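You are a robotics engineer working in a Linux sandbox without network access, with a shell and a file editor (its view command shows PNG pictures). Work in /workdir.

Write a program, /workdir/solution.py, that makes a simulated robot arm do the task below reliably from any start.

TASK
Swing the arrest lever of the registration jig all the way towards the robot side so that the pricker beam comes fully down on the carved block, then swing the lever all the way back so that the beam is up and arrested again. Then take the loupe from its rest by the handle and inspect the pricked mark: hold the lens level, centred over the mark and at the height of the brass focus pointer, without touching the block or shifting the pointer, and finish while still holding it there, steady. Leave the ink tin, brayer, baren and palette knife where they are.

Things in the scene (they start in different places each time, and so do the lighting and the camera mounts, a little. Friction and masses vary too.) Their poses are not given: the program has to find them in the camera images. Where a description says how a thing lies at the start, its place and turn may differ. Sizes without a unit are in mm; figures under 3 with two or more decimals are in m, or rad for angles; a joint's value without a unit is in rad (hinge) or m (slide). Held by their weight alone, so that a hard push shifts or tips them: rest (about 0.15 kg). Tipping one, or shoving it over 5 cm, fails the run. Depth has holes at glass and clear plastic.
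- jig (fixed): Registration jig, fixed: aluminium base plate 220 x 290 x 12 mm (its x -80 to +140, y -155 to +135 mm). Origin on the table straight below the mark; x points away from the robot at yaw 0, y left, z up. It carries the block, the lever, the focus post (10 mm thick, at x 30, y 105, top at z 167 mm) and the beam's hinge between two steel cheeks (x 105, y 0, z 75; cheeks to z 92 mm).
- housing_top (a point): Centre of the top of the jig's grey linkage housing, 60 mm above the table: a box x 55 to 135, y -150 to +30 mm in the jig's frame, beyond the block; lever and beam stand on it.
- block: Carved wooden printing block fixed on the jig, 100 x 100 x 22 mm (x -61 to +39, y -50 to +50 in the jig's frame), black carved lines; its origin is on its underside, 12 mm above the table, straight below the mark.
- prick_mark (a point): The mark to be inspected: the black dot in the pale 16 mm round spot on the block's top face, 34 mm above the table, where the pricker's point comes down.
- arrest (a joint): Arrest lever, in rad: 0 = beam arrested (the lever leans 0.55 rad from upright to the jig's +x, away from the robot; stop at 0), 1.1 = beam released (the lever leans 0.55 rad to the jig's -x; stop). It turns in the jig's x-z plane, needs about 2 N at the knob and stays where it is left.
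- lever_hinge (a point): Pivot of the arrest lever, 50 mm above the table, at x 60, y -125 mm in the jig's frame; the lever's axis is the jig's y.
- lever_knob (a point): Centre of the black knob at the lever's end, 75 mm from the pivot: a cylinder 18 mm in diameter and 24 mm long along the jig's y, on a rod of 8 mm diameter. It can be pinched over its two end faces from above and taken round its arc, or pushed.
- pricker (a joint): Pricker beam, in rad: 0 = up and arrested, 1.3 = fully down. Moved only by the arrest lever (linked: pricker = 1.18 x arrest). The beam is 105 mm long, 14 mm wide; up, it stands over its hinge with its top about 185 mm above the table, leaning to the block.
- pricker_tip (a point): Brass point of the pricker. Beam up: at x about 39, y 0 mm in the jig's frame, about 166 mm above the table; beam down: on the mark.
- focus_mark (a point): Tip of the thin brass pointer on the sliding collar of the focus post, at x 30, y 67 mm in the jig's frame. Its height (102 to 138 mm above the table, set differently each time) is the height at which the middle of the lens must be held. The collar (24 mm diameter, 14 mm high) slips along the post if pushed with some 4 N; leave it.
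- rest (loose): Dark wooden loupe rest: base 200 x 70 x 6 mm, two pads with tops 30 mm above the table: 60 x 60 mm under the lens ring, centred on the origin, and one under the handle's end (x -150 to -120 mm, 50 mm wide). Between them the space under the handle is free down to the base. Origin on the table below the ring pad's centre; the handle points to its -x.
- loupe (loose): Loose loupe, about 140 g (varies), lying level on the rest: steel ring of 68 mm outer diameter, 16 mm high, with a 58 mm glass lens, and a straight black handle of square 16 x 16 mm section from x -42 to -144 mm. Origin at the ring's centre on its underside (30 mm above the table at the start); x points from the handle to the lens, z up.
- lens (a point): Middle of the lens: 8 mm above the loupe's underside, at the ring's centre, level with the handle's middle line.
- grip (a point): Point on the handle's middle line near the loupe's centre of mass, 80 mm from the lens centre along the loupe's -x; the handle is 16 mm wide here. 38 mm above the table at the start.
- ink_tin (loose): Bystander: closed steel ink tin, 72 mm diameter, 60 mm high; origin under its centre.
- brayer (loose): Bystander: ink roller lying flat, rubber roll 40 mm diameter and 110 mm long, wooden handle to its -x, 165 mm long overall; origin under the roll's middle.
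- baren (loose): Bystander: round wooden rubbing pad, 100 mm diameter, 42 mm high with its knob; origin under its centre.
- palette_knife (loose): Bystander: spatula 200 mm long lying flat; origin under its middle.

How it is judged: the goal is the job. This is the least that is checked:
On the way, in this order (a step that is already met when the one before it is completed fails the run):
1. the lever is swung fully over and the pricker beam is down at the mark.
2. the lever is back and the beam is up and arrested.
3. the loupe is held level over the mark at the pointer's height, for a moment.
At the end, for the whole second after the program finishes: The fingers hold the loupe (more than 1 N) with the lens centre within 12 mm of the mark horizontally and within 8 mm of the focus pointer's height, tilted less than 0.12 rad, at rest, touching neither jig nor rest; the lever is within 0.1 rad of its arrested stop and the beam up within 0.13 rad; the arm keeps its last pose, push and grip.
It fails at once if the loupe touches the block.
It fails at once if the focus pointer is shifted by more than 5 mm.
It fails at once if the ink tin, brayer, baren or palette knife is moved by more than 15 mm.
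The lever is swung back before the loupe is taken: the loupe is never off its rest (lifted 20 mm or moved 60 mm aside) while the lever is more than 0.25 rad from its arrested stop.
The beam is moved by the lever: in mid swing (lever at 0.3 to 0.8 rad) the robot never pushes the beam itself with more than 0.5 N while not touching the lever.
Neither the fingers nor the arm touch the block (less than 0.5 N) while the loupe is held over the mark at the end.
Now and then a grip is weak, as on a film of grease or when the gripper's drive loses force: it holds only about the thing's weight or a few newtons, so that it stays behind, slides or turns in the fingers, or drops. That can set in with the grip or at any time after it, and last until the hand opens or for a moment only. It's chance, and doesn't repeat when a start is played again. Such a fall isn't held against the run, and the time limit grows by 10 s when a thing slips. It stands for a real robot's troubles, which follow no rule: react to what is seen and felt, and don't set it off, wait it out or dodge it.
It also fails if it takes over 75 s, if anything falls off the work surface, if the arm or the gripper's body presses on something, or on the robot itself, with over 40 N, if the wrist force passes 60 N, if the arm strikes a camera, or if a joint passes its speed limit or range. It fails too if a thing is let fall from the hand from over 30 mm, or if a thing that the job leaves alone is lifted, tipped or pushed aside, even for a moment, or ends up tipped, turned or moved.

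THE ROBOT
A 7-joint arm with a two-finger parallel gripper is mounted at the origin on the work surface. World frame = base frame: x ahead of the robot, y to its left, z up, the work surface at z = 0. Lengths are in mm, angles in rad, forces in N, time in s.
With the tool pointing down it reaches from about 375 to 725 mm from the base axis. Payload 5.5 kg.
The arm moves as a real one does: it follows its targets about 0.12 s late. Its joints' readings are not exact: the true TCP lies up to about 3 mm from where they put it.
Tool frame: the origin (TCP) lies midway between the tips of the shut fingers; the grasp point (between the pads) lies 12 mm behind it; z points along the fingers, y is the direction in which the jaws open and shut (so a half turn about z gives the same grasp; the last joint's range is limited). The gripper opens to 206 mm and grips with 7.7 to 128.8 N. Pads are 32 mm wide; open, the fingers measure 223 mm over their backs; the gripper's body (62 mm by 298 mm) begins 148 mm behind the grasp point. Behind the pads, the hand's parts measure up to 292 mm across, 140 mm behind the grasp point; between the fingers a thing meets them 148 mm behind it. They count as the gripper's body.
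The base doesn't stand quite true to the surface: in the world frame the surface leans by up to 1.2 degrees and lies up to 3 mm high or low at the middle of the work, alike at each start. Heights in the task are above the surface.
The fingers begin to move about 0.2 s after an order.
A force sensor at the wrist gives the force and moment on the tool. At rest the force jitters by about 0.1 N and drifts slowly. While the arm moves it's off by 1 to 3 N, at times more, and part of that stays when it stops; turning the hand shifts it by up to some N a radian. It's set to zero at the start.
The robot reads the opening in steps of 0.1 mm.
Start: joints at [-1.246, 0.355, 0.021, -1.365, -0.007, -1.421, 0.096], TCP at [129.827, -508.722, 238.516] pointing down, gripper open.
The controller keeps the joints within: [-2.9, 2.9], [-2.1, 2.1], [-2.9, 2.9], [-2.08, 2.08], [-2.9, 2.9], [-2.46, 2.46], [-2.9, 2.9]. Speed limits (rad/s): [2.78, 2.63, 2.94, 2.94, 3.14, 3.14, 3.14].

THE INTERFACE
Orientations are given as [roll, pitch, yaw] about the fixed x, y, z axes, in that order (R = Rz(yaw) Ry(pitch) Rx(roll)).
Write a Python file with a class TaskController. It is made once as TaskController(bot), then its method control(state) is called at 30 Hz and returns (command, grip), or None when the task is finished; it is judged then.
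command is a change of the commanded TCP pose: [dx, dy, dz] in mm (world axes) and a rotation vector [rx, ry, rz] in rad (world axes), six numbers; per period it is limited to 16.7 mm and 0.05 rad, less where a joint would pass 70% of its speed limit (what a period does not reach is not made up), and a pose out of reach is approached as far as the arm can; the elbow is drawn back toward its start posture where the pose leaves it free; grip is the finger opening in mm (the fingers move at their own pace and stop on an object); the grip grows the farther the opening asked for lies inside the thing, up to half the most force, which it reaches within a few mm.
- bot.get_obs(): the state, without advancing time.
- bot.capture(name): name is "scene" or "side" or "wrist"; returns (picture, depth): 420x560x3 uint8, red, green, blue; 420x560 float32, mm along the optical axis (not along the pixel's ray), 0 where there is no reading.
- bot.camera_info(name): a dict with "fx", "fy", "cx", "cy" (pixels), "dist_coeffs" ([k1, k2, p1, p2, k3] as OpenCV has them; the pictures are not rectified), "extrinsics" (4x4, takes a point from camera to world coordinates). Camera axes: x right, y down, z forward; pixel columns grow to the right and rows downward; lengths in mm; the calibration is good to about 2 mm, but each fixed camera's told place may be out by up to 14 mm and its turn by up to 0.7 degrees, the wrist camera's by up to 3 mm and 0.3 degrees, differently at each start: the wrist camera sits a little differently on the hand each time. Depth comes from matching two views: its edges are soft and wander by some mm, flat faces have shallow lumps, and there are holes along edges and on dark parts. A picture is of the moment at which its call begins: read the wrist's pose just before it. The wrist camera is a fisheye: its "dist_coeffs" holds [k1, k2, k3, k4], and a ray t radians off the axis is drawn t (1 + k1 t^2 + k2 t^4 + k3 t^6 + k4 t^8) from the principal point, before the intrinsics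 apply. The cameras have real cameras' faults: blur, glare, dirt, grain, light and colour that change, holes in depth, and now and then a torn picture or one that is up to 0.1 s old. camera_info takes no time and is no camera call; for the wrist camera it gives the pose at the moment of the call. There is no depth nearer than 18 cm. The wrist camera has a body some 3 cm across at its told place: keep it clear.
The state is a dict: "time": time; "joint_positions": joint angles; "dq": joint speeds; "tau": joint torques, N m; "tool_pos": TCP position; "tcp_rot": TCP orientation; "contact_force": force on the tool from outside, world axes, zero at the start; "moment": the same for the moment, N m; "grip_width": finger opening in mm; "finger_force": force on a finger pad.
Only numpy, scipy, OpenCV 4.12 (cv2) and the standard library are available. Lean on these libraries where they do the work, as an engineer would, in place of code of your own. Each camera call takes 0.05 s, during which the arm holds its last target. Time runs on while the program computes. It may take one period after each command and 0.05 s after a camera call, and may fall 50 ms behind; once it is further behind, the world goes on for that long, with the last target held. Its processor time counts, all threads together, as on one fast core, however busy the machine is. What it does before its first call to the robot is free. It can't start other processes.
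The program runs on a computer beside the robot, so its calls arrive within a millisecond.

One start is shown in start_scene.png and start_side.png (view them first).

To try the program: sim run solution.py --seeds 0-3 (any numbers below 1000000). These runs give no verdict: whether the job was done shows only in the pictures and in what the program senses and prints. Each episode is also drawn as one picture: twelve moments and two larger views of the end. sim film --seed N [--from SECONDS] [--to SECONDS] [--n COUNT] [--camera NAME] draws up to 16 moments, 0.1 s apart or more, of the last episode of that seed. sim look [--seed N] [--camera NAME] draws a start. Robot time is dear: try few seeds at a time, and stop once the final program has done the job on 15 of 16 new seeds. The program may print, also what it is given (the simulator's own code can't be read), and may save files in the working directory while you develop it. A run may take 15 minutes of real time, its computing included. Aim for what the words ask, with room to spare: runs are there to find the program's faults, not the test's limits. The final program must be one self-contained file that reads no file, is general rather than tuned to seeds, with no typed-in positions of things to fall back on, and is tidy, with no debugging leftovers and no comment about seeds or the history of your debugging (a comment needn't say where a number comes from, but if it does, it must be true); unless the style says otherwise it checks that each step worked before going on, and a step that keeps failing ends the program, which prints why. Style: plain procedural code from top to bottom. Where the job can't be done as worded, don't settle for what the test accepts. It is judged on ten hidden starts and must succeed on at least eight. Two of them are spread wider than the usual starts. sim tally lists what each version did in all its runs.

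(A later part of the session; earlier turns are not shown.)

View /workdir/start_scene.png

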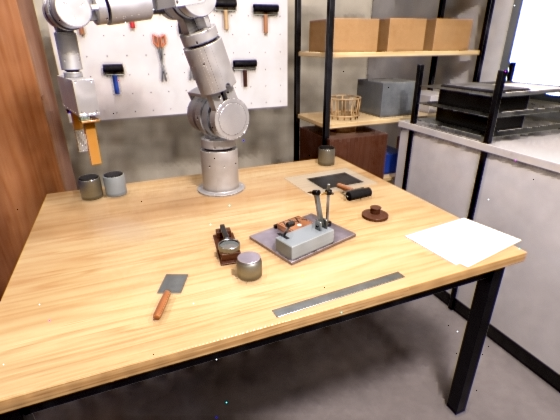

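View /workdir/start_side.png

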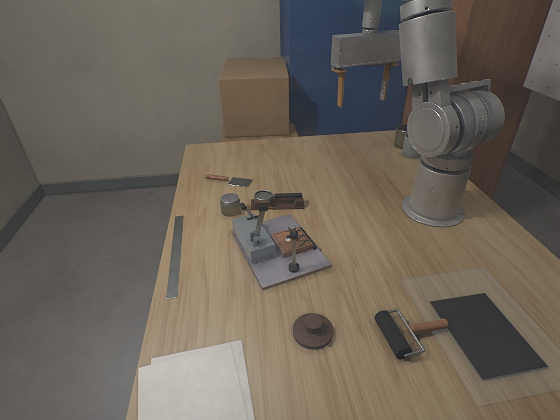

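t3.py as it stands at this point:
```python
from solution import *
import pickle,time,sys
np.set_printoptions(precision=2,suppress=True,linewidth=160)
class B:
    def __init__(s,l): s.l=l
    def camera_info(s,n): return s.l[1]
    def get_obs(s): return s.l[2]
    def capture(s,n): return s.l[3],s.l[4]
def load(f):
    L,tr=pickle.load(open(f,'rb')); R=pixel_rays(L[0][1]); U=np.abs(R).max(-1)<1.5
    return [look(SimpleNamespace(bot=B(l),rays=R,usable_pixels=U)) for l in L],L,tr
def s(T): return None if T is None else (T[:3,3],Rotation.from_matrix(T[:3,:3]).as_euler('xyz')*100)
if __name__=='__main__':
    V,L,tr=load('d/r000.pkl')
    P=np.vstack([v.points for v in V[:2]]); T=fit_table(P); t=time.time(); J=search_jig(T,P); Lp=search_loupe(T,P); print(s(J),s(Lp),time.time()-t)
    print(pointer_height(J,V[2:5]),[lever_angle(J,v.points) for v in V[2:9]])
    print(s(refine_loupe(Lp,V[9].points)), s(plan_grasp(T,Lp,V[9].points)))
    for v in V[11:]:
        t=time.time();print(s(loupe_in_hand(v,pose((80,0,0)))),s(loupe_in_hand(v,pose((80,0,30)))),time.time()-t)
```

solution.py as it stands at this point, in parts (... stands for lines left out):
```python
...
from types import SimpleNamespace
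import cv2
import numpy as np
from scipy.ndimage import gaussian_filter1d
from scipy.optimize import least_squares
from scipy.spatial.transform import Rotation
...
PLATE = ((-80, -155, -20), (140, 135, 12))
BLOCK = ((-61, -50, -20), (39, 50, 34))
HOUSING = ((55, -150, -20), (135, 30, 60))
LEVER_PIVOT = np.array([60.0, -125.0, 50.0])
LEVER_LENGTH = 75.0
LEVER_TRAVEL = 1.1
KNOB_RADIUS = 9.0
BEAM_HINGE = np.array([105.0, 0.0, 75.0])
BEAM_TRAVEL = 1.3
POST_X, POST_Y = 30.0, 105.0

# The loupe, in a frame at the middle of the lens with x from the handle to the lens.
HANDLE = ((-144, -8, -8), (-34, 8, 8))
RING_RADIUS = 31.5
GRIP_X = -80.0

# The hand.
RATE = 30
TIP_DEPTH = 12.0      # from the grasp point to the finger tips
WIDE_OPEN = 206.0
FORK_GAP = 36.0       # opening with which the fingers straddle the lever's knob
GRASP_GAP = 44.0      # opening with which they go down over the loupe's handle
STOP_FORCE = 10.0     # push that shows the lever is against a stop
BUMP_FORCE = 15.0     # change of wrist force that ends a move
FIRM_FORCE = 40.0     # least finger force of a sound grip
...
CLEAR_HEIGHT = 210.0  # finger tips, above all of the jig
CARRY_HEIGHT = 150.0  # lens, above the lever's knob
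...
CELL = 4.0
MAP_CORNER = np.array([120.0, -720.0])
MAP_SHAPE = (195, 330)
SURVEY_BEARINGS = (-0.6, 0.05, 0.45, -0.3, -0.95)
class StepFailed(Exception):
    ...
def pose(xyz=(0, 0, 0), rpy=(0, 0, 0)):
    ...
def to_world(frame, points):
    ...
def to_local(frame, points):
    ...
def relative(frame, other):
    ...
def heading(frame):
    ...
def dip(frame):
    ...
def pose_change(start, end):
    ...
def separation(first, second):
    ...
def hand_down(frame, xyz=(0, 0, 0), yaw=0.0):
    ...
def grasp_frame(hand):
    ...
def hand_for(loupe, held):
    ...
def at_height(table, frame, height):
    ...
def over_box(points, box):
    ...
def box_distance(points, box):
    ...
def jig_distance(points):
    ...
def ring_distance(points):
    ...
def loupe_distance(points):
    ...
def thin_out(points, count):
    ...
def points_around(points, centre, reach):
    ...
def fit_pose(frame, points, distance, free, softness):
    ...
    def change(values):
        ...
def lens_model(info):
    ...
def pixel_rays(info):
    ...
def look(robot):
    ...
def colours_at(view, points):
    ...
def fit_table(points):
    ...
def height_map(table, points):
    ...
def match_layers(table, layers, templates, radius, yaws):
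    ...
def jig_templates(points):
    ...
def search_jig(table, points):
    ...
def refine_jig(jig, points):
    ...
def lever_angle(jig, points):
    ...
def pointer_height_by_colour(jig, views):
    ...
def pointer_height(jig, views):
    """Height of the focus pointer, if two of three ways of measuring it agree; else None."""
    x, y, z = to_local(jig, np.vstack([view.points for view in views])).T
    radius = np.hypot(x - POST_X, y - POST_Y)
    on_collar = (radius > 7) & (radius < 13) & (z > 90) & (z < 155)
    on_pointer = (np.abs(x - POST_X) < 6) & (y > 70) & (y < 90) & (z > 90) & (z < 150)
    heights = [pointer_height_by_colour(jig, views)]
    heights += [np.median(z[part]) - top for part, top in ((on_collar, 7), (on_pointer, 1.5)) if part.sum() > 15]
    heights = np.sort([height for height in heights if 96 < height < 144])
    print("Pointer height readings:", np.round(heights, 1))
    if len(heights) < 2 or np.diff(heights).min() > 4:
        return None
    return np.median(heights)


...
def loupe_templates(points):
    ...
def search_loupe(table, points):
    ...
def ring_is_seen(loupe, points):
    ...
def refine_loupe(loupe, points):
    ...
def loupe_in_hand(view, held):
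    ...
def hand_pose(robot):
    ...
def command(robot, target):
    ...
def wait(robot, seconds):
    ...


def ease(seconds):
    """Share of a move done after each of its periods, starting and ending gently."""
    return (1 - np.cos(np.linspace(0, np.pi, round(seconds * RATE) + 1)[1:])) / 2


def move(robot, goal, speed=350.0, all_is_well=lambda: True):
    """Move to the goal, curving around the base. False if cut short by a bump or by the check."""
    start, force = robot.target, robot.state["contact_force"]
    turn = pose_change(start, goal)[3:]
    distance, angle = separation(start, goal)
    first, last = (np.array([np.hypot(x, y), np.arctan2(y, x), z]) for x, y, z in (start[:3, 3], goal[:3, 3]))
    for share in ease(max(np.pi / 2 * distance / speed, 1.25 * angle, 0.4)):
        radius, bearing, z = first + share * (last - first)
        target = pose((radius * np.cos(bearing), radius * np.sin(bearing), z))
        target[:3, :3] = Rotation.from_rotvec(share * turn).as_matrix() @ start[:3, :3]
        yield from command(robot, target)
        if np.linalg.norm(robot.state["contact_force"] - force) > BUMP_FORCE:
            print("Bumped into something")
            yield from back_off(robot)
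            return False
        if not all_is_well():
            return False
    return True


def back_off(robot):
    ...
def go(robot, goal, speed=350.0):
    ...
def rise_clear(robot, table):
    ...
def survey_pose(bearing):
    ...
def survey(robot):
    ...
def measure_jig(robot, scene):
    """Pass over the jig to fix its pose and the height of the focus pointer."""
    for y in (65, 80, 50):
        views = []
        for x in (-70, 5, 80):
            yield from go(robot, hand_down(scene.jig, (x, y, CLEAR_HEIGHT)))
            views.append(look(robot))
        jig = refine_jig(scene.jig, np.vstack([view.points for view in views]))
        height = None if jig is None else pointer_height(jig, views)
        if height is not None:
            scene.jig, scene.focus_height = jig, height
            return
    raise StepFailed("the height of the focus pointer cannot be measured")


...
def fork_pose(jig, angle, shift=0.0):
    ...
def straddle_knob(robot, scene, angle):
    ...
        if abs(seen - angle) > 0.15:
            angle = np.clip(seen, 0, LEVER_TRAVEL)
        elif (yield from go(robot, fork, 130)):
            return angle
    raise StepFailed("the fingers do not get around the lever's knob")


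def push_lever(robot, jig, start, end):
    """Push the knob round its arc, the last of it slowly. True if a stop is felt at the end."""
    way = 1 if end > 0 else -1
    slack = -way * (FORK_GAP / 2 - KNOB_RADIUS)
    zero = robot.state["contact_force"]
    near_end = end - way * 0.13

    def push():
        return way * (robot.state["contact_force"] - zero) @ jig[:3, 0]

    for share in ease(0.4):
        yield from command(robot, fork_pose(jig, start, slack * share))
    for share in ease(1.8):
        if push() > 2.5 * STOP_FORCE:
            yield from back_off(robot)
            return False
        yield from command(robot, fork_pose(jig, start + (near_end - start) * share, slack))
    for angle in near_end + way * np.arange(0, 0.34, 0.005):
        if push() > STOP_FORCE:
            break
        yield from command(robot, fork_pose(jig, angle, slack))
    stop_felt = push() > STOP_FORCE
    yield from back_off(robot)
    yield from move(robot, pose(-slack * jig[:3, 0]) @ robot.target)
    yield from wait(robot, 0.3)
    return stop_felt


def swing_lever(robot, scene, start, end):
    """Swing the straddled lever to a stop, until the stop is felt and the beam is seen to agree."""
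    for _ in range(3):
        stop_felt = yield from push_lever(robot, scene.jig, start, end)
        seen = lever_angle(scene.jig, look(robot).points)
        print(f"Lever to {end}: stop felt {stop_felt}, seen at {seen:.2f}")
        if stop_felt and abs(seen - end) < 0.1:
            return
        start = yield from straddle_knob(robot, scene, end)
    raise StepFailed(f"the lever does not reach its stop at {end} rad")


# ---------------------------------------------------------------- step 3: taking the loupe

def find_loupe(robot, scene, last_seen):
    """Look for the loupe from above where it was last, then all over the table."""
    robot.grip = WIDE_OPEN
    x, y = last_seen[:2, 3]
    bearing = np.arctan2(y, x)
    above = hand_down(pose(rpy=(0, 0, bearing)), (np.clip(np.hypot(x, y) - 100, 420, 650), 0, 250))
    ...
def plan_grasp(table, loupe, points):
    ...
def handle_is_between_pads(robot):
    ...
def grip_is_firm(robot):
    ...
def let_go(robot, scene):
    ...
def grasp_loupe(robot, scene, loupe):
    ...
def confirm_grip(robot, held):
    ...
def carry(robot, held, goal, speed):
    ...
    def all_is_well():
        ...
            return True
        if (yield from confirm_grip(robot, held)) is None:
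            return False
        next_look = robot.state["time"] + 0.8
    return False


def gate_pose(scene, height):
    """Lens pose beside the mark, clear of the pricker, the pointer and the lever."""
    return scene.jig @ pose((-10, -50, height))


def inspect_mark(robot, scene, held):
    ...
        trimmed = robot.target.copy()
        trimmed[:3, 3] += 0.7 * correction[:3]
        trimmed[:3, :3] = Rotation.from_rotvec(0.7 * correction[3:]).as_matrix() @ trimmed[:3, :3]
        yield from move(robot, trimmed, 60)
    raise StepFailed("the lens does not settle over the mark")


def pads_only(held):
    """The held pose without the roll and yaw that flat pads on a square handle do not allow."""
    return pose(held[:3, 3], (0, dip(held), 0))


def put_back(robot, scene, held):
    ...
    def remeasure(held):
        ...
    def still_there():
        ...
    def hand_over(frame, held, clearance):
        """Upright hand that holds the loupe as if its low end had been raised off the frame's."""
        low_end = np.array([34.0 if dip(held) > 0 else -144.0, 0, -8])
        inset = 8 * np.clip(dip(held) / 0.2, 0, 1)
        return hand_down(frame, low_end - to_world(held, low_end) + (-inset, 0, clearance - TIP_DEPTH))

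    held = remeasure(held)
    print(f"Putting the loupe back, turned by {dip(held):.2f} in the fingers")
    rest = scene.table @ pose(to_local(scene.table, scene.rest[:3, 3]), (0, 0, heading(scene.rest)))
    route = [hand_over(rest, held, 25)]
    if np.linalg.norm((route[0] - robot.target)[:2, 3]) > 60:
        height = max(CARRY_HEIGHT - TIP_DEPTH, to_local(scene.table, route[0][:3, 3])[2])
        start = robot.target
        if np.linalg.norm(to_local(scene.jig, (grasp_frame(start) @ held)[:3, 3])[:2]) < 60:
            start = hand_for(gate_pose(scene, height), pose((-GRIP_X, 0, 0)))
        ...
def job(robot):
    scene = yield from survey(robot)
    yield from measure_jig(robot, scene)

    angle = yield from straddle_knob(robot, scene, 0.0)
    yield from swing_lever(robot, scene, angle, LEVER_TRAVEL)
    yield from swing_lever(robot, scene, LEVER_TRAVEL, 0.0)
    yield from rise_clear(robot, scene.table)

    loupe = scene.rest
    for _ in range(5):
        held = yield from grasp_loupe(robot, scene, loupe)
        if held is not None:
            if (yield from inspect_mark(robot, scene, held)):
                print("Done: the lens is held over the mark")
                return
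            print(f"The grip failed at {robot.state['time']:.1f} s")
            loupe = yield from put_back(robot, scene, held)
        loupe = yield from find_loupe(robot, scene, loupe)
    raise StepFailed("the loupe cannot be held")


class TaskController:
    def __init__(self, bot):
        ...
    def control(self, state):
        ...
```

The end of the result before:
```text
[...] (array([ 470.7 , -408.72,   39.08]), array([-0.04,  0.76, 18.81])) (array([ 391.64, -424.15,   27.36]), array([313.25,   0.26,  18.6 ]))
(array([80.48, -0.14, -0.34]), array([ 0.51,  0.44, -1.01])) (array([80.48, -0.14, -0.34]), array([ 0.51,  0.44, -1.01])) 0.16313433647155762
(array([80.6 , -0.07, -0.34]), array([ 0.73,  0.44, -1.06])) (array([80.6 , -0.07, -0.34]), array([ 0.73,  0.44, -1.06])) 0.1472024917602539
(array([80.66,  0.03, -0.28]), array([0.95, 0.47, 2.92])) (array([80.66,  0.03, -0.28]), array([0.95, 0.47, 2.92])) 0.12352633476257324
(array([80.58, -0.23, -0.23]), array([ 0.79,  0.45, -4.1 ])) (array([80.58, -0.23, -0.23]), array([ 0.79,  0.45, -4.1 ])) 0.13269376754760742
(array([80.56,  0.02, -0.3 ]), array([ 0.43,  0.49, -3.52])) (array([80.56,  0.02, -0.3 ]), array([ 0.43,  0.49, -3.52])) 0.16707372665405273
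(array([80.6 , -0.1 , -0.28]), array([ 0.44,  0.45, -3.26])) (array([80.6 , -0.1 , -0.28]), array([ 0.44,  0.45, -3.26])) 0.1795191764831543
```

```bash
cd /workdir; cat solution.py logger.py > dev.py; sim run dev.py --seeds 1-4
```

```text
seed 1: ran (32.39 s, 0.96 s of it while the program computed)
  peaks (forces smoothed over 0.04 s; joint_speed as a share of its limit): {'wrist_N': 16.53, 'joint_speed': 0.46}
  printed:
    Pointer height readings: [110.4 111.8 111.9]
    jig [513.  58.] 0.27 loupe [ 555. -177.] 0.25 t 6.5833
    Lever to 1.1: stop felt True, seen at 1.12
    Lever to 0.0: stop felt True, seen at 0.00
    Lens off by [-1.4 -1.  -0.3] mm, tilted 0.003
    Done: the lens is held over the mark
    log d/r001.pkl
seed 2: ran (32.62 s, 0.81 s of it while the program computed)
  peaks (forces smoothed over 0.04 s; joint_speed as a share of its limit): {'wrist_N': 15.56, 'joint_speed': 0.47}
  printed:
    Pointer height readings: [120.  122.3 122.6]
    jig [482.  93.] -0.25 loupe [ 599. -218.] 0.06 t 6.7167
    Lever to 1.1: stop felt True, seen at 1.12
    Lever to 0.0: stop felt True, seen at -0.04
    Lens off by [ 0.5 -0.4  1.1] mm, tilted 0.003
    Done: the lens is held over the mark
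    log d/r002.pkl
seed 3: ran (33.68 s, 1.07 s of it while the program computed)
  peaks (forces smoothed over 0.04 s; joint_speed as a share of its limit): {'wrist_N': 16.15, 'joint_speed': 0.48}
  printed:
    Pointer height readings: [102.9 104.1 104.3]
    jig [428. 162.] 0.05 loupe [ 478. -221.] 0.41 t 7.225
    Lever to 1.1: stop felt True, seen at 1.12
    Lever to 0.0: stop felt True, seen at 0.00
    Lens off by [-1.4 -1.3 -0. ] mm, tilted 0.002
    Done: the lens is held over the mark
    log d/r003.pkl
seed 4: ran (34.67 s, 1.1 s of it while the program computed)
  peaks (forces smoothed over 0.04 s; joint_speed as a share of its limit): {'wrist_N': 23.4, 'joint_speed': 0.45}
  printed:
    Pointer height readings: [122.4 123.3 124.6]
    jig [554. 155.] -0.25 loupe [ 540. -301.] 0.6 t 7.325
    Lever to 1.1: stop felt True, seen at 1.11
    Bumped into something
    Lever to 0.0: stop felt True, seen at 0.02
    Lens off by [ 0.   0.2 -0.1] mm, tilted 0.002
    Done: the lens is held over the mark
    log d/r004.pkl
seed 1 drawn, picture: /workdir/pics/film_8_1.png
seed 2 drawn, picture: /workdir/pics/film_8_2.png
seed 3 drawn, picture: /workdir/pics/film_8_3.png
seed 4 drawn, picture: /workdir/pics/film_8_4.png
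4 run
```

View /workdir/pics/film_8_3.png

```bash
cd /workdir; cat > t4.py <<'E'
from t3 import *
V,L,tr=load(sys.argv[1])
P=np.vstack([v.points for v in V[:2]]); T=fit_table(P); J=search_jig(T,P); J=refine_jig(J,np.vstack([v.points for v in V[2:5]]))
a,b=map(float,sys.argv[2:4])
for st,Tg,g in tr[::2]:
    if a<st['time']<b: print(round(st['time'],2),to_local(J,st['tool_pos']),to_local(J,Tg[:3,3]),st['contact_force']@J[:3,:3],round(st['finger_force'],1),round(st['grip_width'],1),g)
E
python3 t4.py d/r004.pkl 11.5 21
```

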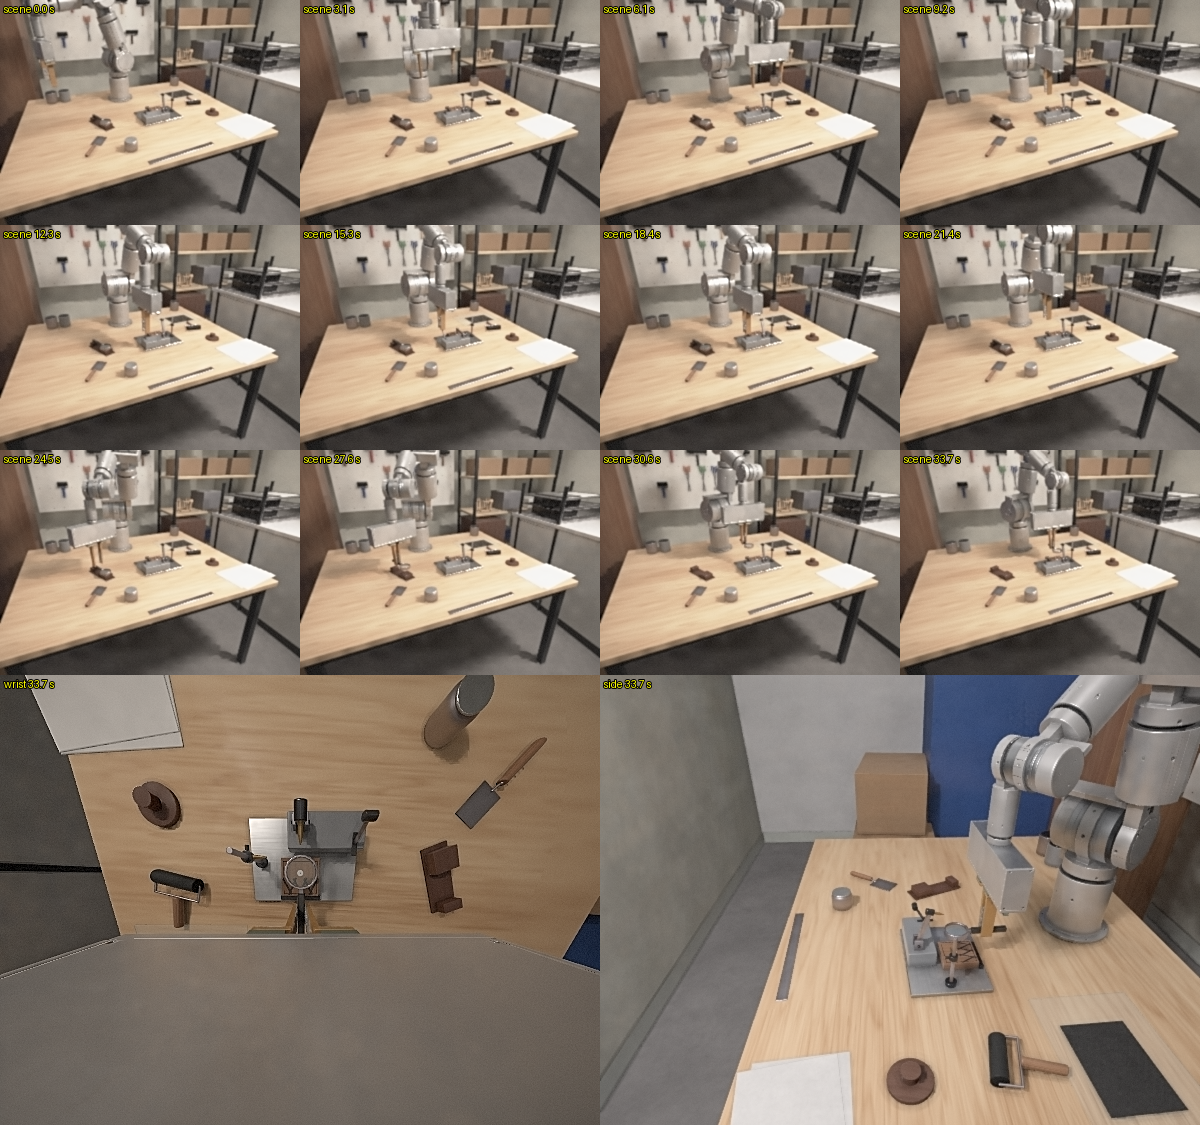

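```text
11.53 [  98.13 -125.8   107.76] [  97.88 -125.    107.94] [ 3.05  2.74 -0.1 ] 0.0 36.0 36.0
11.6 [  98.5  -125.6   108.03] [  95.87 -125.    107.94] [ 3.31  2.37 -0.08] 0.0 36.0 36.0
11.67 [  98.75 -125.13  108.08] [  93.54 -125.    107.94] [3.57 2.82 0.09] 0.0 36.0 36.0
11.73 [  98.52 -124.54  107.62] [  91.52 -125.    107.94] [4.47 2.93 0.1 ] 0.0 36.0 36.0
11.8 [  96.12 -124.58  106.54] [  90.35 -125.    107.94] [4.39 2.8  0.  ] 0.0 36.0 36.0
11.87 [  92.47 -125.09  105.85] [  90.15 -125.    107.97] [ 3.14  2.18 -0.3 ] 0.0 36.0 36.0
11.93 [  89.69 -125.56  106.01] [  89.73 -125.    108.23] [5.24 2.67 0.62] 1.4 36.0 36.0
12.0 [  89.27 -125.49  106.94] [  88.89 -125.    108.72] [ 4.79  2.15 -1.01] 0.7 36.0 36.0
12.07 [  89.19 -125.41  107.78] [  87.64 -125.    109.44] [ 4.96  2.57 -1.06] 0.7 36.0 36.0
12.13 [  89.04 -125.29  108.58] [  85.97 -125.    110.35] [ 4.84  2.31 -1.28] 0.7 36.0 36.0
12.2 [  88.61 -125.18  109.68] [  83.89 -125.    111.4 ] [ 5.48  2.79 -1.27] 0.7 36.0 36.0
12.27 [  87.39 -125.15  110.77] [  81.43 -125.    112.55] [ 5.42  2.68 -1.44] 0.7 36.0 36.0
12.33 [  85.53 -125.17  111.91] [  78.59 -125.    113.74] [7.58 3.06 3.01] 2.0 36.0 36.0
12.4 [  83.27 -125.17  113.28] [  75.41 -125.    114.92] [8.99 2.89 5.06] 2.6 36.0 36.0
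12.47 [  80.4  -125.17  114.71] [  71.92 -125.    116.02] [8.06 2.61 3.98] 2.2 36.0 36.0
12.53 [  76.81 -125.22  115.89] [  68.16 -125.    117.01] [7.5  2.16 3.12] 1.9 36.0 36.0
12.6 [  72.86 -125.28  116.8 ] [  64.19 -125.    117.83] [6.56 3.04 2.74] 1.6 36.0 36.0
12.67 [  68.68 -125.34  117.54] [  60.08 -125.    118.45] [6.56 2.85 2.76] 1.4 36.0 36.0
12.73 [  64.45 -125.38  118.19] [  55.87 -125.    118.84] [6.08 2.63 2.05] 1.3 36.0 36.0
12.8 [  60.21 -125.4   118.74] [  51.65 -125.    119.  ] [5.86 2.06 1.88] 1.2 36.0 36.0
12.87 [  56.   -125.4   119.16] [  47.49 -125.    118.92] [5.43 2.7  1.69] 1.1 36.0 36.0
12.93 [  51.79 -125.4   119.35] [  43.45 -125.    118.62] [5.02 2.07 2.18] 1.0 36.0 36.0
13.0 [  47.63 -125.38  119.3 ] [  39.59 -125.    118.13] [5.48 2.71 1.99] 0.9 36.0 36.0
13.07 [  43.57 -125.38  119.02] [  35.99 -125.    117.48] [4.86 2.68 1.66] 0.8 36.0 36.0
13.13 [  39.7  -125.38  118.53] [  32.68 -125.    116.73] [4.94 2.41 1.23] 0.8 36.0 36.0
13.2 [  36.06 -125.39  117.87] [  29.71 -125.    115.92] [4.92 3.06 1.51] 0.7 36.0 36.0
13.27 [  32.74 -125.39  117.11] [  27.12 -125.    115.1 ] [4.6  2.8  1.77] 0.7 36.0 36.0
13.33 [  29.77 -125.4   116.29] [  24.93 -125.    114.32] [3.89 2.77 1.48] 0.6 36.0 36.0
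13.4 [  27.17 -125.4   115.47] [  23.16 -125.    113.64] [4.19 2.56 1.06] 0.6 36.0 36.0
13.47 [  24.98 -125.4   114.69] [  21.82 -125.    113.09] [4.57 2.46 0.9 ] 0.6 36.0 36.0
13.53 [  23.21 -125.41  114.  ] [  20.92 -125.    112.71] [4.2  2.42 0.59] 0.6 36.0 36.0
13.6 [  21.88 -125.4   113.45] [  20.47 -125.    112.51] [4.17 2.58 0.96] 0.5 36.0 36.0
13.67 [  20.99 -125.4   113.06] [  20.42 -125.    112.48] [4.08 2.9  1.15] 0.5 36.0 36.0
13.73 [  20.55 -125.39  112.86] [  19.73 -125.    112.17] [4.23 2.77 0.71] 0.5 36.0 36.0
13.8 [  20.52 -125.35  112.88] [  19.05 -125.    111.86] [ 3.99  2.41 -0.08] 0.2 36.0 36.0
13.87 [  20.46 -125.29  112.74] [  18.38 -125.    111.53] [4.77 2.45 0.73] 0.5 36.0 36.0
13.93 [  19.95 -125.29  112.33] [  17.7 -125.   111.2] [4.8  2.87 1.  ] 0.5 36.0 36.0
14.0 [  18.97 -125.34  111.89] [  17.03 -125.    110.87] [4.66 3.12 1.01] 0.5 36.0 36.0
14.07 [  17.97 -125.36  111.5 ] [  16.37 -125.    110.52] [4.76 3.   0.96] 0.5 36.0 36.0
14.13 [  17.16 -125.36  111.2 ] [  15.7  -125.    110.17] [4.42 2.91 1.18] 0.5 36.0 36.0
14.2 [  16.5  -125.36  110.92] [  15.04 -125.    109.82] [4.43 2.28 1.02] 0.5 36.0 36.0
14.27 [  15.92 -125.36  110.64] [  14.39 -125.    109.46] [4.48 2.91 0.77] 0.5 36.0 36.0
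14.33 [  15.3  -125.37  110.3 ] [  13.73 -125.    109.09] [4.27 2.48 0.63] 0.5 36.0 36.0
14.4 [  14.65 -125.37  109.92] [  13.08 -125.    108.71] [4.63 2.54 0.77] 0.5 36.0 36.0
14.47 [  13.96 -125.37  109.53] [  12.44 -125.    108.33] [4.46 2.41 1.18] 0.5 36.0 36.0
14.53 [  13.3  -125.39  109.14] [  11.8  -125.    107.94] [4.47 2.64 1.48] 0.5 36.0 36.0
14.6 [  12.64 -125.38  108.76] [  11.16 -125.    107.54] [4.33 2.34 1.29] 0.5 36.0 36.0
14.67 [  12.   -125.38  108.38] [  10.53 -125.    107.14] [4.29 2.9  1.5 ] 0.6 36.0 36.0
14.73 [  11.51 -125.35  108.04] [   9.9  -125.    106.73] [6.84 2.54 4.41] 2.1 36.0 36.0
14.8 [  11.5  -125.34  107.86] [   9.27 -125.    106.32] [7.47 2.05 6.45] 2.8 36.0 36.0
14.87 [  11.47 -125.31  107.75] [   8.65 -125.    105.9 ] [8.61 1.9  7.88] 3.5 36.0 36.0
14.93 [  11.43 -125.3   107.61] [   8.03 -125.    105.47] [9.88 1.75 9.77] 4.4 36.0 36.0
15.0 [  11.4  -125.28  107.46] [   7.42 -125.    105.04] [11.18  1.39 11.98] 5.4 36.0 36.0
15.07 [  11.38 -125.26  107.31] [   6.81 -125.    104.6 ] [12.44  1.09 14.27] 6.3 36.2 36.0
15.13 [  11.35 -125.24  107.16] [  10.45 -125.2   106.71] [13.84  1.04 16.41] 7.3 36.2 36.0
15.2 [  11.33 -125.33  107.16] [  12.27 -125.3   107.76] [14.44  3.22 15.46] 7.8 36.2 36.0
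15.27 [  11.63 -124.95  107.83] [  12.27 -125.3   107.76] [5.09 0.78 0.24] 0.8 36.0 36.0
15.33 [  11.82 -124.37  109.21] [  12.27 -125.3   107.76] [ 3.6   2.03 -0.05] 0.0 36.0 36.0
15.4 [  12.56 -123.83  110.01] [  12.27 -125.3   107.76] [3.51 2.15 0.74] 0.0 36.0 36.0
15.47 [  12.9  -123.58  109.9 ] [  12.27 -125.3   107.76] [3.34 2.6  0.66] 0.0 36.0 36.0
15.53 [  12.51 -123.62  109.23] [  12.87 -125.3   107.76] [3.47 2.37 0.  ] 0.0 36.0 36.0
15.6 [  12.06 -124.13  108.53] [  14.52 -125.3   107.76] [3.11 2.5  0.28] 0.0 36.0 36.0
15.67 [  12.15 -124.65  108.14] [  16.77 -125.29  107.76] [ 3.19  2.08 -0.05] 0.0 36.0 36.0
15.73 [  13.3  -124.61  108.07] [  19.02 -125.3   107.76] [ 2.88  2.24 -0.13] 0.0 36.0 36.0
15.8 [  15.74 -124.52  108.2 ] [  20.67 -125.3   107.76] [2.72 2.76 0.26] 0.0 36.0 36.0
15.87 [  18.76 -124.72  108.36] [  21.27 -125.3   107.76] [3.81 2.06 0.51] 0.0 36.0 36.0
15.93 [  21.26 -125.08  108.37] [  21.27 -125.3   107.76] [ 4.08  2.57 -0.  ] 0.0 36.0 36.0
16.0 [  22.39 -125.42  108.21] [  21.27 -125.3   107.76] [ 3.79  2.2  -0.29] 0.0 36.0 36.0
16.07 [  22.27 -125.61  108.08] [  21.27 -125.3   107.76] [3.03 2.54 0.15] 0.0 36.0 36.0
16.13 [  22.17 -125.65  108.07] [  21.27 -125.3   107.76] [ 3.09  2.38 -0.14] 0.0 36.0 36.0
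16.2 [  22.15 -125.66  108.08] [  20.95 -125.    107.94] [ 2.96  2.31 -0.23] 0.0 36.0 36.0
16.32 [  22.13 -125.78  108.08] [  22.12 -125.    107.94] [ 3.22  2.25 -0.29] 0.0 36.0 36.0
16.38 [  22.04 -126.27  108.13] [  24.13 -125.    107.94] [ 3.21  2.27 -0.24] 0.0 36.0 36.0
16.45 [  21.71 -126.78  108.17] [  26.46 -125.    107.94] [2.55 2.04 0.13] 0.0 36.0 36.0
16.52 [  22.47 -126.49  108.28] [  28.48 -125.    107.94] [ 2.49  1.96 -0.08] 0.0 36.0 36.0
16.58 [  24.92 -125.64  108.53] [  29.65 -125.    107.94] [ 3.61  1.94 -0.59] 0.0 36.0 36.0
16.65 [  28.03 -125.06  108.75] [  29.85 -125.    107.97] [ 4.08  2.73 -0.17] 0.0 36.0 36.0
16.72 [  29.86 -125.06  108.72] [  30.27 -125.    108.23] [-6.61  5.35 10.97] 5.5 36.0 36.0
16.78 [  29.84 -125.48  108.47] [  31.11 -125.    108.72] [-2.59  6.18  4.58] 3.0 36.0 36.0
16.85 [  29.8  -125.65  108.37] [  32.36 -125.    109.44] [-0.57  5.72  0.85] 1.8 36.0 36.0
16.92 [  30.13 -125.83  108.68] [  34.03 -125.    110.35] [ 0.56  4.52 -0.81] 1.3 36.0 36.0
16.98 [  31.23 -126.06  109.46] [  36.11 -125.    111.4 ] [-0.88  5.54  0.93] 1.8 36.0 36.0
17.05 [  33.09 -126.36  110.65] [  38.57 -125.    112.55] [-1.5   6.53  2.97] 2.4 36.0 36.0
17.12 [  35.17 -126.4   111.93] [  41.41 -125.    113.74] [-4.15  5.08  6.03] 3.4 36.0 36.0
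17.18 [  37.22 -126.33  113.15] [  44.59 -125.    114.92] [-5.12  3.    8.62] 4.0 36.0 36.0
17.25 [  39.69 -126.24  114.29] [  48.08 -125.    116.02] [-2.81  0.52  5.95] 3.1 36.0 36.0
17.32 [  42.74 -126.02  115.37] [  51.84 -125.    117.01] [-2.4   0.7   5.37] 2.6 36.0 36.0
17.38 [  46.22 -125.81  116.42] [  55.81 -125.    117.83] [-1.56  1.52  5.14] 2.5 36.0 36.0
17.45 [  50.17 -125.69  117.46] [  59.92 -125.    118.45] [-1.05  1.62  3.83] 2.2 36.0 36.0
17.52 [  54.55 -125.65  118.38] [  64.13 -125.    118.84] [-1.04  2.62  3.91] 2.0 36.0 36.0
17.58 [  59.23 -125.56  119.07] [  68.35 -125.    119.  ] [-0.33  2.25  3.62] 1.8 36.0 36.0
17.65 [  63.8  -125.39  119.44] [  72.51 -125.    118.92] [0.59 1.47 3.27] 1.6 36.0 36.0
17.72 [  68.2  -125.23  119.5 ] [  76.55 -125.    118.62] [0.79 2.34 2.82] 1.5 36.0 36.0
17.78 [  72.46 -125.16  119.33] [  80.41 -125.    118.13] [0.93 2.43 2.61] 1.3 36.0 36.0
17.85 [  76.55 -125.18  118.96] [  84.01 -125.    117.48] [0.58 2.45 2.51] 1.3 36.0 36.0
17.92 [  80.42 -125.21  118.43] [  87.32 -125.    116.73] [0.99 2.66 1.99] 1.2 36.0 36.0
17.98 [  84.05 -125.26  117.78] [  90.29 -125.    115.92] [1.37 2.54 1.84] 1.1 36.0 36.0
18.05 [  87.36 -125.3   117.03] [  92.88 -125.    115.1 ] [1.32 2.05 2.36] 1.1 36.0 36.0
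18.12 [  90.32 -125.32  116.22] [  95.07 -125.    114.32] [2.54 2.78 1.93] 1.0 36.0 36.0
18.18 [  92.9  -125.35  115.4 ] [  96.84 -125.    113.64] [1.64 1.86 1.73] 1.0 36.0 36.0
18.25 [  95.08 -125.36  114.62] [  98.18 -125.    113.09] [1.75 2.06 1.14] 0.9 36.0 36.0
18.32 [  96.85 -125.38  113.94] [  99.08 -125.    112.71] [1.84 2.07 1.01] 0.9 36.0 36.0
18.38 [  98.18 -125.38  113.39] [  99.53 -125.    112.51] [2.16 2.21 1.27] 0.8 36.0 36.0
18.45 [  99.09 -125.38  113.01] [  99.58 -125.    112.48] [1.67 2.28 1.44] 0.8 36.0 36.0
18.52 [  99.56 -125.39  112.82] [ 100.27 -125.    112.17] [1.92 2.09 1.29] 0.8 36.0 36.0
18.58 [  99.7  -125.39  112.77] [ 100.95 -125.    111.86] [1.76 2.4  1.34] 0.8 36.0 36.0
18.65 [  99.97 -125.38  112.69] [ 101.62 -125.    111.53] [1.33 2.17 1.2 ] 0.9 36.0 36.0
18.72 [ 100.61 -125.37  112.49] [ 102.3 -125.   111.2] [1.15 2.13 0.74] 0.9 36.0 36.0
18.78 [ 101.49 -125.37  112.18] [ 102.97 -125.    110.87] [1.34 1.85 1.2 ] 0.8 36.0 36.0
18.85 [ 102.42 -125.36  111.8 ] [ 103.63 -125.    110.52] [1.6  2.07 1.26] 0.8 36.0 36.0
18.92 [ 103.2  -125.35  111.39] [ 104.3  -125.    110.17] [1.6  2.02 1.45] 0.8 36.0 36.0
18.98 [ 103.83 -125.34  110.97] [ 104.96 -125.    109.82] [1.84 2.03 1.45] 0.8 36.0 36.0
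19.05 [ 104.44 -125.35  110.58] [ 105.61 -125.    109.46] [1.86 2.12 1.45] 0.8 36.0 36.0
19.12 [ 105.06 -125.35  110.22] [ 106.27 -125.    109.09] [1.39 2.09 0.93] 0.8 36.0 36.0
19.18 [ 105.71 -125.35  109.87] [ 106.92 -125.    108.71] [1.64 2.62 1.2 ] 0.8 36.0 36.0
19.25 [ 106.38 -125.35  109.52] [ 107.56 -125.    108.33] [1.63 2.49 1.3 ] 0.8 36.0 36.0
19.32 [ 107.05 -125.35  109.16] [ 108.2  -125.    107.94] [2.06 2.39 1.25] 0.8 36.0 36.0
19.38 [ 107.71 -125.36  108.78] [ 108.84 -125.    107.54] [1.76 2.21 1.49] 0.8 36.0 36.0
19.45 [ 107.95 -125.38  108.38] [ 109.47 -125.    107.14] [-1.73  2.63  4.92] 2.6 36.0 36.0
19.52 [ 108.04 -125.4   107.99] [ 110.1  -125.    106.73] [-4.89  2.94 10.2 ] 5.0 36.0 36.0
19.58 [ 108.12 -125.41  107.68] [ 109.5  -125.16  106.99] [-8.11  2.89 15.31] 7.2 36.2 36.0
19.65 [ 108.19 -125.41  107.46] [ 107.66 -125.49  107.91] [-10.6    3.09  19.78] 9.2 36.2 36.0
19.72 [ 108.19 -125.42  107.45] [ 107.66 -125.49  107.91] [-10.43   2.94  19.37] 9.0 36.2 36.0
19.78 [ 108.17 -125.42  107.43] [ 107.66 -125.49  107.91] [-9.4   3.29 20.03] 8.5 36.2 36.0
19.85 [ 108.05 -125.46  107.33] [ 107.66 -125.49  107.91] [-4.57  3.87 14.4 ] 6.3 36.2 36.0
19.92 [ 107.99 -125.48  107.29] [ 107.66 -125.49  107.91] [-3.44  4.37 13.86] 5.8 36.0 36.0
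19.98 [ 107.99 -125.48  107.29] [ 107.51 -125.49  107.91] [-3.45  4.45 13.8 ] 5.8 36.0 36.0
20.05 [ 108.   -125.47  107.3 ] [ 106.34 -125.49  107.91] [-3.48  4.44 13.68] 5.8 36.0 36.0
20.12 [ 107.8  -125.55  107.15] [ 104.33 -125.48  107.91] [ 0.88  4.78 10.58] 3.7 36.0 36.0
20.18 [ 106.63 -125.98  106.55] [ 102.   -125.48  107.91] [3.42 2.69 1.21] 0.2 36.0 36.0
20.25 [ 105.23 -126.38  105.82] [ 105.17 -126.04  106.51] [3.79 2.76 0.14] 0.0 36.0 36.0
20.32 [ 103.26 -127.01  105.38] [ 106.76 -126.32  105.81] [2.89 1.86 0.2 ] 0.0 36.0 36.0
20.38 [ 102.63 -127.23  105.22] [ 106.76 -126.32  105.81] [ 3.    2.28 -0.19] 0.0 36.0 36.0
20.45 [ 103.39 -126.96  105.61] [ 106.76 -126.32  105.81] [3.43 2.69 0.13] 0.0 36.0 36.0
20.52 [ 104.88 -126.42  106.26] [ 106.76 -126.32  105.81] [3.52 2.6  0.38] 0.0 36.0 36.0
20.58 [ 105.93 -126.05  106.77] [ 106.76 -126.32  105.81] [3.58 2.25 0.22] 0.0 36.0 36.0
20.65 [ 106.47 -126.15  107.04] [ 106.76 -126.32  105.81] [3.35 2.51 0.16] 0.0 36.0 36.0
20.72 [ 106.7  -126.51  107.13] [ 106.76 -126.32  105.81] [3.36 2.13 0.17] 0.0 36.0 36.0
20.78 [ 106.8  -126.76  107.16] [ 106.76 -126.32  105.81] [3.07 2.31 0.06] 0.1 36.0 36.0
20.85 [ 106.86 -126.84  107.17] [ 106.76 -126.32  105.81] [2.96 2.36 0.29] 0.1 36.0 36.0
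20.92 [ 106.9  -126.82  107.17] [ 106.76 -126.32  106.51] [2.83 2.35 0.08] 0.1 36.0 36.0
```

```bash
cd /workdir; python3 - <<'E'
s=open('solution.py').read()
def rep(a,b):
    global s
    assert s.count(a)==1,a
    s=s.replace(a,b)
i=s.index('def push_lever'); j=s.index('# ---------------------------------------------------------------- step 3')
s=s[:i]+'''def push_lever(robot, jig, start, end):
    """Push the knob round its arc, the last of it slowly. True if a stop is felt where it should be."""
    way = 1 if end > 0 else -1
    slack = -way * (FORK_GAP / 2 - KNOB_RADIUS)
    near_end = end - way * 0.13
    zero = robot.state["contact_force"]
    against_stop = jig[:3, :3] @ (way * np.cos(LEVER_TRAVEL / 2), 0, np.sin(LEVER_TRAVEL / 2))

    def push():
        return (robot.state["contact_force"] - zero) @ against_stop

    for share in ease(0.4):
        yield from command(robot, fork_pose(jig, start, slack * share))
    for share in ease(1.8):
        if push() > 2.5 * STOP_FORCE:
            yield from back_off(robot)
            return False
        yield from command(robot, fork_pose(jig, start + (near_end - start) * share, slack))
    for angle in near_end + way * np.arange(0, 0.36, 0.005):
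        if push() > STOP_FORCE:
            break
        yield from command(robot, fork_pose(jig, angle, slack))
    short = way * (robot.state["tool_pos"] - fork_pose(jig, end, slack)[:3, 3]) @ jig[:3, 0]
    stop_felt = push() > STOP_FORCE and short < 8
    yield from back_off(robot)
    yield from move(robot, fork_pose(jig, end), bump=2 * BUMP_FORCE)
    yield from wait(robot, 0.3)
    return stop_felt


def swing_lever(robot, scene, start, end):
    """Swing the straddled lever until its stop is felt and the beam is not seen to be elsewhere."""
    for _ in range(3):
        stop_felt = yield from push_lever(robot, scene.jig, start, end)
        seen = lever_angle(scene.jig, look(robot).points)
        print(f"Lever to {end}: stop felt {stop_felt}, seen at {seen:.2f}")
        if stop_felt and (np.isnan(seen) or abs(seen - end) < 0.12):
            return
        start = yield from straddle_knob(robot, scene, end)
    raise StepFailed(f"the lever does not reach its stop at {end} rad")


'''+s[j:]
rep("def move(robot, goal, speed=350.0, all_is_well=lambda: True):","def move(robot, goal, speed=350.0, all_is_well=lambda: True, bump=BUMP_FORCE):")
rep("- force) > BUMP_FORCE:","- force) > bump:")
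rep('''    for y in (65, 80, 50):
        views = []
''','''    views = []
    for y in (65, 80, 50):
''')
rep("pointer_height_by_colour(jig, views)]","pointer_height_by_colour(jig, views[-3:])]")
i=s.index('def gate_pose'); j=s.index('def pads_only')
s=s[:i]+'''def lens_pose(scene, xyz):
    """Level loupe pose at a place of the jig, its handle swung aside if it would be too near the base."""
    for yaw in (0, 0.25, -0.25, 0.5, -0.5, 0.75, -0.75):
        lens = scene.jig @ pose(xyz, (0, 0, yaw))
        if np.hypot(*to_world(lens, (GRIP_X, 0, 0))[:2]) > INNER_REACH:
            return lens
    return scene.jig @ pose(xyz)


def bring_over_mark(robot, scene, held, focus):
    """Lift the loupe and carry it to the focus pose. False if it has to be gripped anew."""
    loupe = grasp_frame(robot.target) @ held
    behind_post = to_local(scene.jig, loupe[:3, 3])[1] > 40
    height = CLEAR_HEIGHT if behind_post else CARRY_HEIGHT
    if not (yield from carry(robot, held, hand_for(at_height(scene.table, loupe, height), held), 130)):
        return False
    if abs(dip(held)) > 0.15 or (yield from confirm_grip(robot, held)) is None:
        return False
    for goal, speed in ((lens_pose(scene, (*GATE, height)), 280), (focus, 130)):
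        if not (yield from carry(robot, held, hand_for(goal, pads_only(held)), speed)):
            return False
    return True


def settle_over_mark(robot, held, focus):
    """Trim the lens until it is seen in place and steady. False if it has to be gripped anew."""
    before = None
    for _ in range(12):
        yield from wait(robot, 0.4)
        now = yield from confirm_grip(robot, held)
        if now is None:
            return False
        lens = grasp_frame(hand_pose(robot)) @ now
        offset = to_local(focus, lens[:3, 3])
        tilt = np.arccos(min(1.0, lens[:3, 2] @ focus[:3, 2]))
        if np.hypot(*offset[:2]) > 4 or abs(offset[2]) > 2 or tilt > 0.06:
            correction = 0.7 * pose_change(hand_pose(robot), hand_for(focus, pads_only(now)))
            trimmed = pose(robot.target[:3, 3] + correction[:3])
            trimmed[:3, :3] = Rotation.from_rotvec(correction[3:]).as_matrix() @ robot.target[:3, :3]
            yield from move(robot, trimmed, 60)
        elif before is not None and np.linalg.norm(offset - before) < 1.2:
            print(f"Lens over the mark: off by {np.round(offset, 1)} mm, tilted {tilt:.3f} rad")
            return True
        before = offset
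    raise StepFailed("the lens does not settle over the mark")


'''+s[j:]
rep("hand_for(gate_pose(scene, height), pose((-GRIP_X, 0, 0)))","hand_for(lens_pose(scene, (*GATE, height)), pose((-GRIP_X, 0, 0)))")
rep("POST_X, POST_Y = 30.0, 105.0\n","POST_X, POST_Y = 30.0, 105.0\nGATE = (-10.0, -50.0)  # where the lens comes in, clear of the pricker, the pointer and the lever\n")
rep("RATE = 30\n","RATE = 30\nINNER_REACH = 378.0\n")
rep('''    loupe = scene.rest
    for _ in range(5):
        held = yield from grasp_loupe(robot, scene, loupe)
        if held is not None:
            if (yield from inspect_mark(robot, scene, held)):
                print("Done: the lens is held over the mark")
                return
''','''    loupe = scene.rest
    focus = lens_pose(scene, (0, 0, scene.focus_height))
    for _ in range(5):
        held = yield from grasp_loupe(robot, scene, loupe)
        if held is not None:
            arrived = yield from bring_over_mark(robot, scene, held, focus)
            if arrived and (yield from settle_over_mark(robot, held, focus)):
                return
''')
open('solution.py','w').write(s)
E
cat > inject.py <<'E'
_TC2 = TaskController
class TaskController(_TC2):
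    t0 = None; over = False
    def control(s, st):
        r = _TC2.control(s, st)
        if r is None: return r
        c, g = r
        if s.t0 is None and g == 0 and st['finger_force'] > 40: s.t0 = st['time']
        if s.t0 is not None and g > 20: s.over = True
        if s.t0 is not None and not s.over and DELAY < st['time'] - s.t0 < DELAY + LAST: g = OPEN
        return c, g
E
t(){ (cat solution.py logger.py inject.py; echo "DELAY,LAST,OPEN=$2") > inj.py; sim run inj.py --seeds $1; }
t 5 4.6,99,15.7; t 6 3.0,0.5,30; t 0 3.0,0.1,16.6
```

```text
seed 5: stopped at 52.38 s: the program stopped with an error, or used up its computing time (52.38 s, 1.48 s of it while the program computed)
  peaks (forces smoothed over 0.04 s; joint_speed as a share of its limit): {'wrist_N': 13.83, 'joint_speed': 0.46}
  printed:
    Traceback (most recent call last):
      File "/workdir/inj.py", line 823, in control
        r = _TC2.control(s, st)
      File "/workdir/inj.py", line 813, in control
        _pk.dump((s.b.caps, s.tr), open(f, 'wb'))
        ~~~~~~~~^^^^^^^^^^^^^^^^^^^^^^^^^^^^^^^^^
    OSError: [Errno 27] File too large
    Pointer height readings: [ 98.9 102.3 102.7]
    jig [506. 218.] -0.13 loupe [ 526. -326.] -0.68 t 7.4167
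    Lever to 1.1: stop felt True, seen at 1.12
    Lever to 0.0: stop felt True, seen at 0.02
    The grip failed at 32.3 s
    Putting the loupe back, turned by 0.00 in the fingers
    Lens over the mark: off by [ 0.7 -0.2  0.6] mm, tilted 0.003 rad
    log d/r005.pkl
seed 5 drawn, picture: /workdir/pics/film_9_5.png
1 run
seed 6: stopped at 55.32 s: the program stopped with an error, or used up its computing time (55.32 s, 1.95 s of it while the program computed)
  peaks (forces smoothed over 0.04 s; joint_speed as a share of its limit): {'wrist_N': 13.85, 'joint_speed': 0.45}
  printed:
    Traceback (most recent call last):
      File "/workdir/inj.py", line 823, in control
        r = _TC2.control(s, st)
      File "/workdir/inj.py", line 813, in control
        _pk.dump((s.b.caps, s.tr), open(f, 'wb'))
        ~~~~~~~~^^^^^^^^^^^^^^^^^^^^^^^^^^^^^^^^^
    OSError: [Errno 27] File too large
    Pointer height readings: [136.9 137.2 141.9]
    jig [536. 207.] -0.08 loupe [ 525. -178.] 0.21 t 7.4583
    Lever to 1.1: stop felt True, seen at 1.11
    Lever to 0.0: stop felt True, seen at -0.01
    The grip failed at 29.7 s
    Putting the loupe back, turned by 0.01 in the fingers
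    The grip failed at 37.4 s
    Putting the loupe back, turned by 0.02 in the fingers
    Lens over the mark: off by [ 0.6 -0.4  0.5] mm, tilted 0.004 rad
    log d/r006.pkl
seed 6 drawn, picture: /workdir/pics/film_10_6.png
1 run
seed 0: stopped at 49.10 s: the program stopped with an error, or used up its computing time (49.1 s, 1.52 s of it while the program computed)
  peaks (forces smoothed over 0.04 s; joint_speed as a share of its limit): {'wrist_N': 13.74, 'joint_speed': 0.47}
  printed:
    Traceback (most recent call last):
      File "/workdir/inj.py", line 823, in control
        r = _TC2.control(s, st)
      File "/workdir/inj.py", line 813, in control
        _pk.dump((s.b.caps, s.tr), open(f, 'wb'))
        ~~~~~~~~^^^^^^^^^^^^^^^^^^^^^^^^^^^^^^^^^
    OSError: [Errno 27] File too large
    Pointer height readings: [127.5 127.7 128. ]
    jig [485. 175.] -0.22 loupe [ 470. -409.] 0.19 t 7.2667
    Lever to 1.1: stop felt True, seen at 1.11
    Lever to 0.0: stop felt True, seen at -0.04
    The grip failed at 30.0 s
    Putting the loupe back, turned by 0.01 in the fingers
    Lens over the mark: off by [ 0.4 -0.5  0.7] mm, tilted 0.004 rad
    log d/r007.pkl
seed 0 drawn, picture: /workdir/pics/film_11_0.png
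1 run
```

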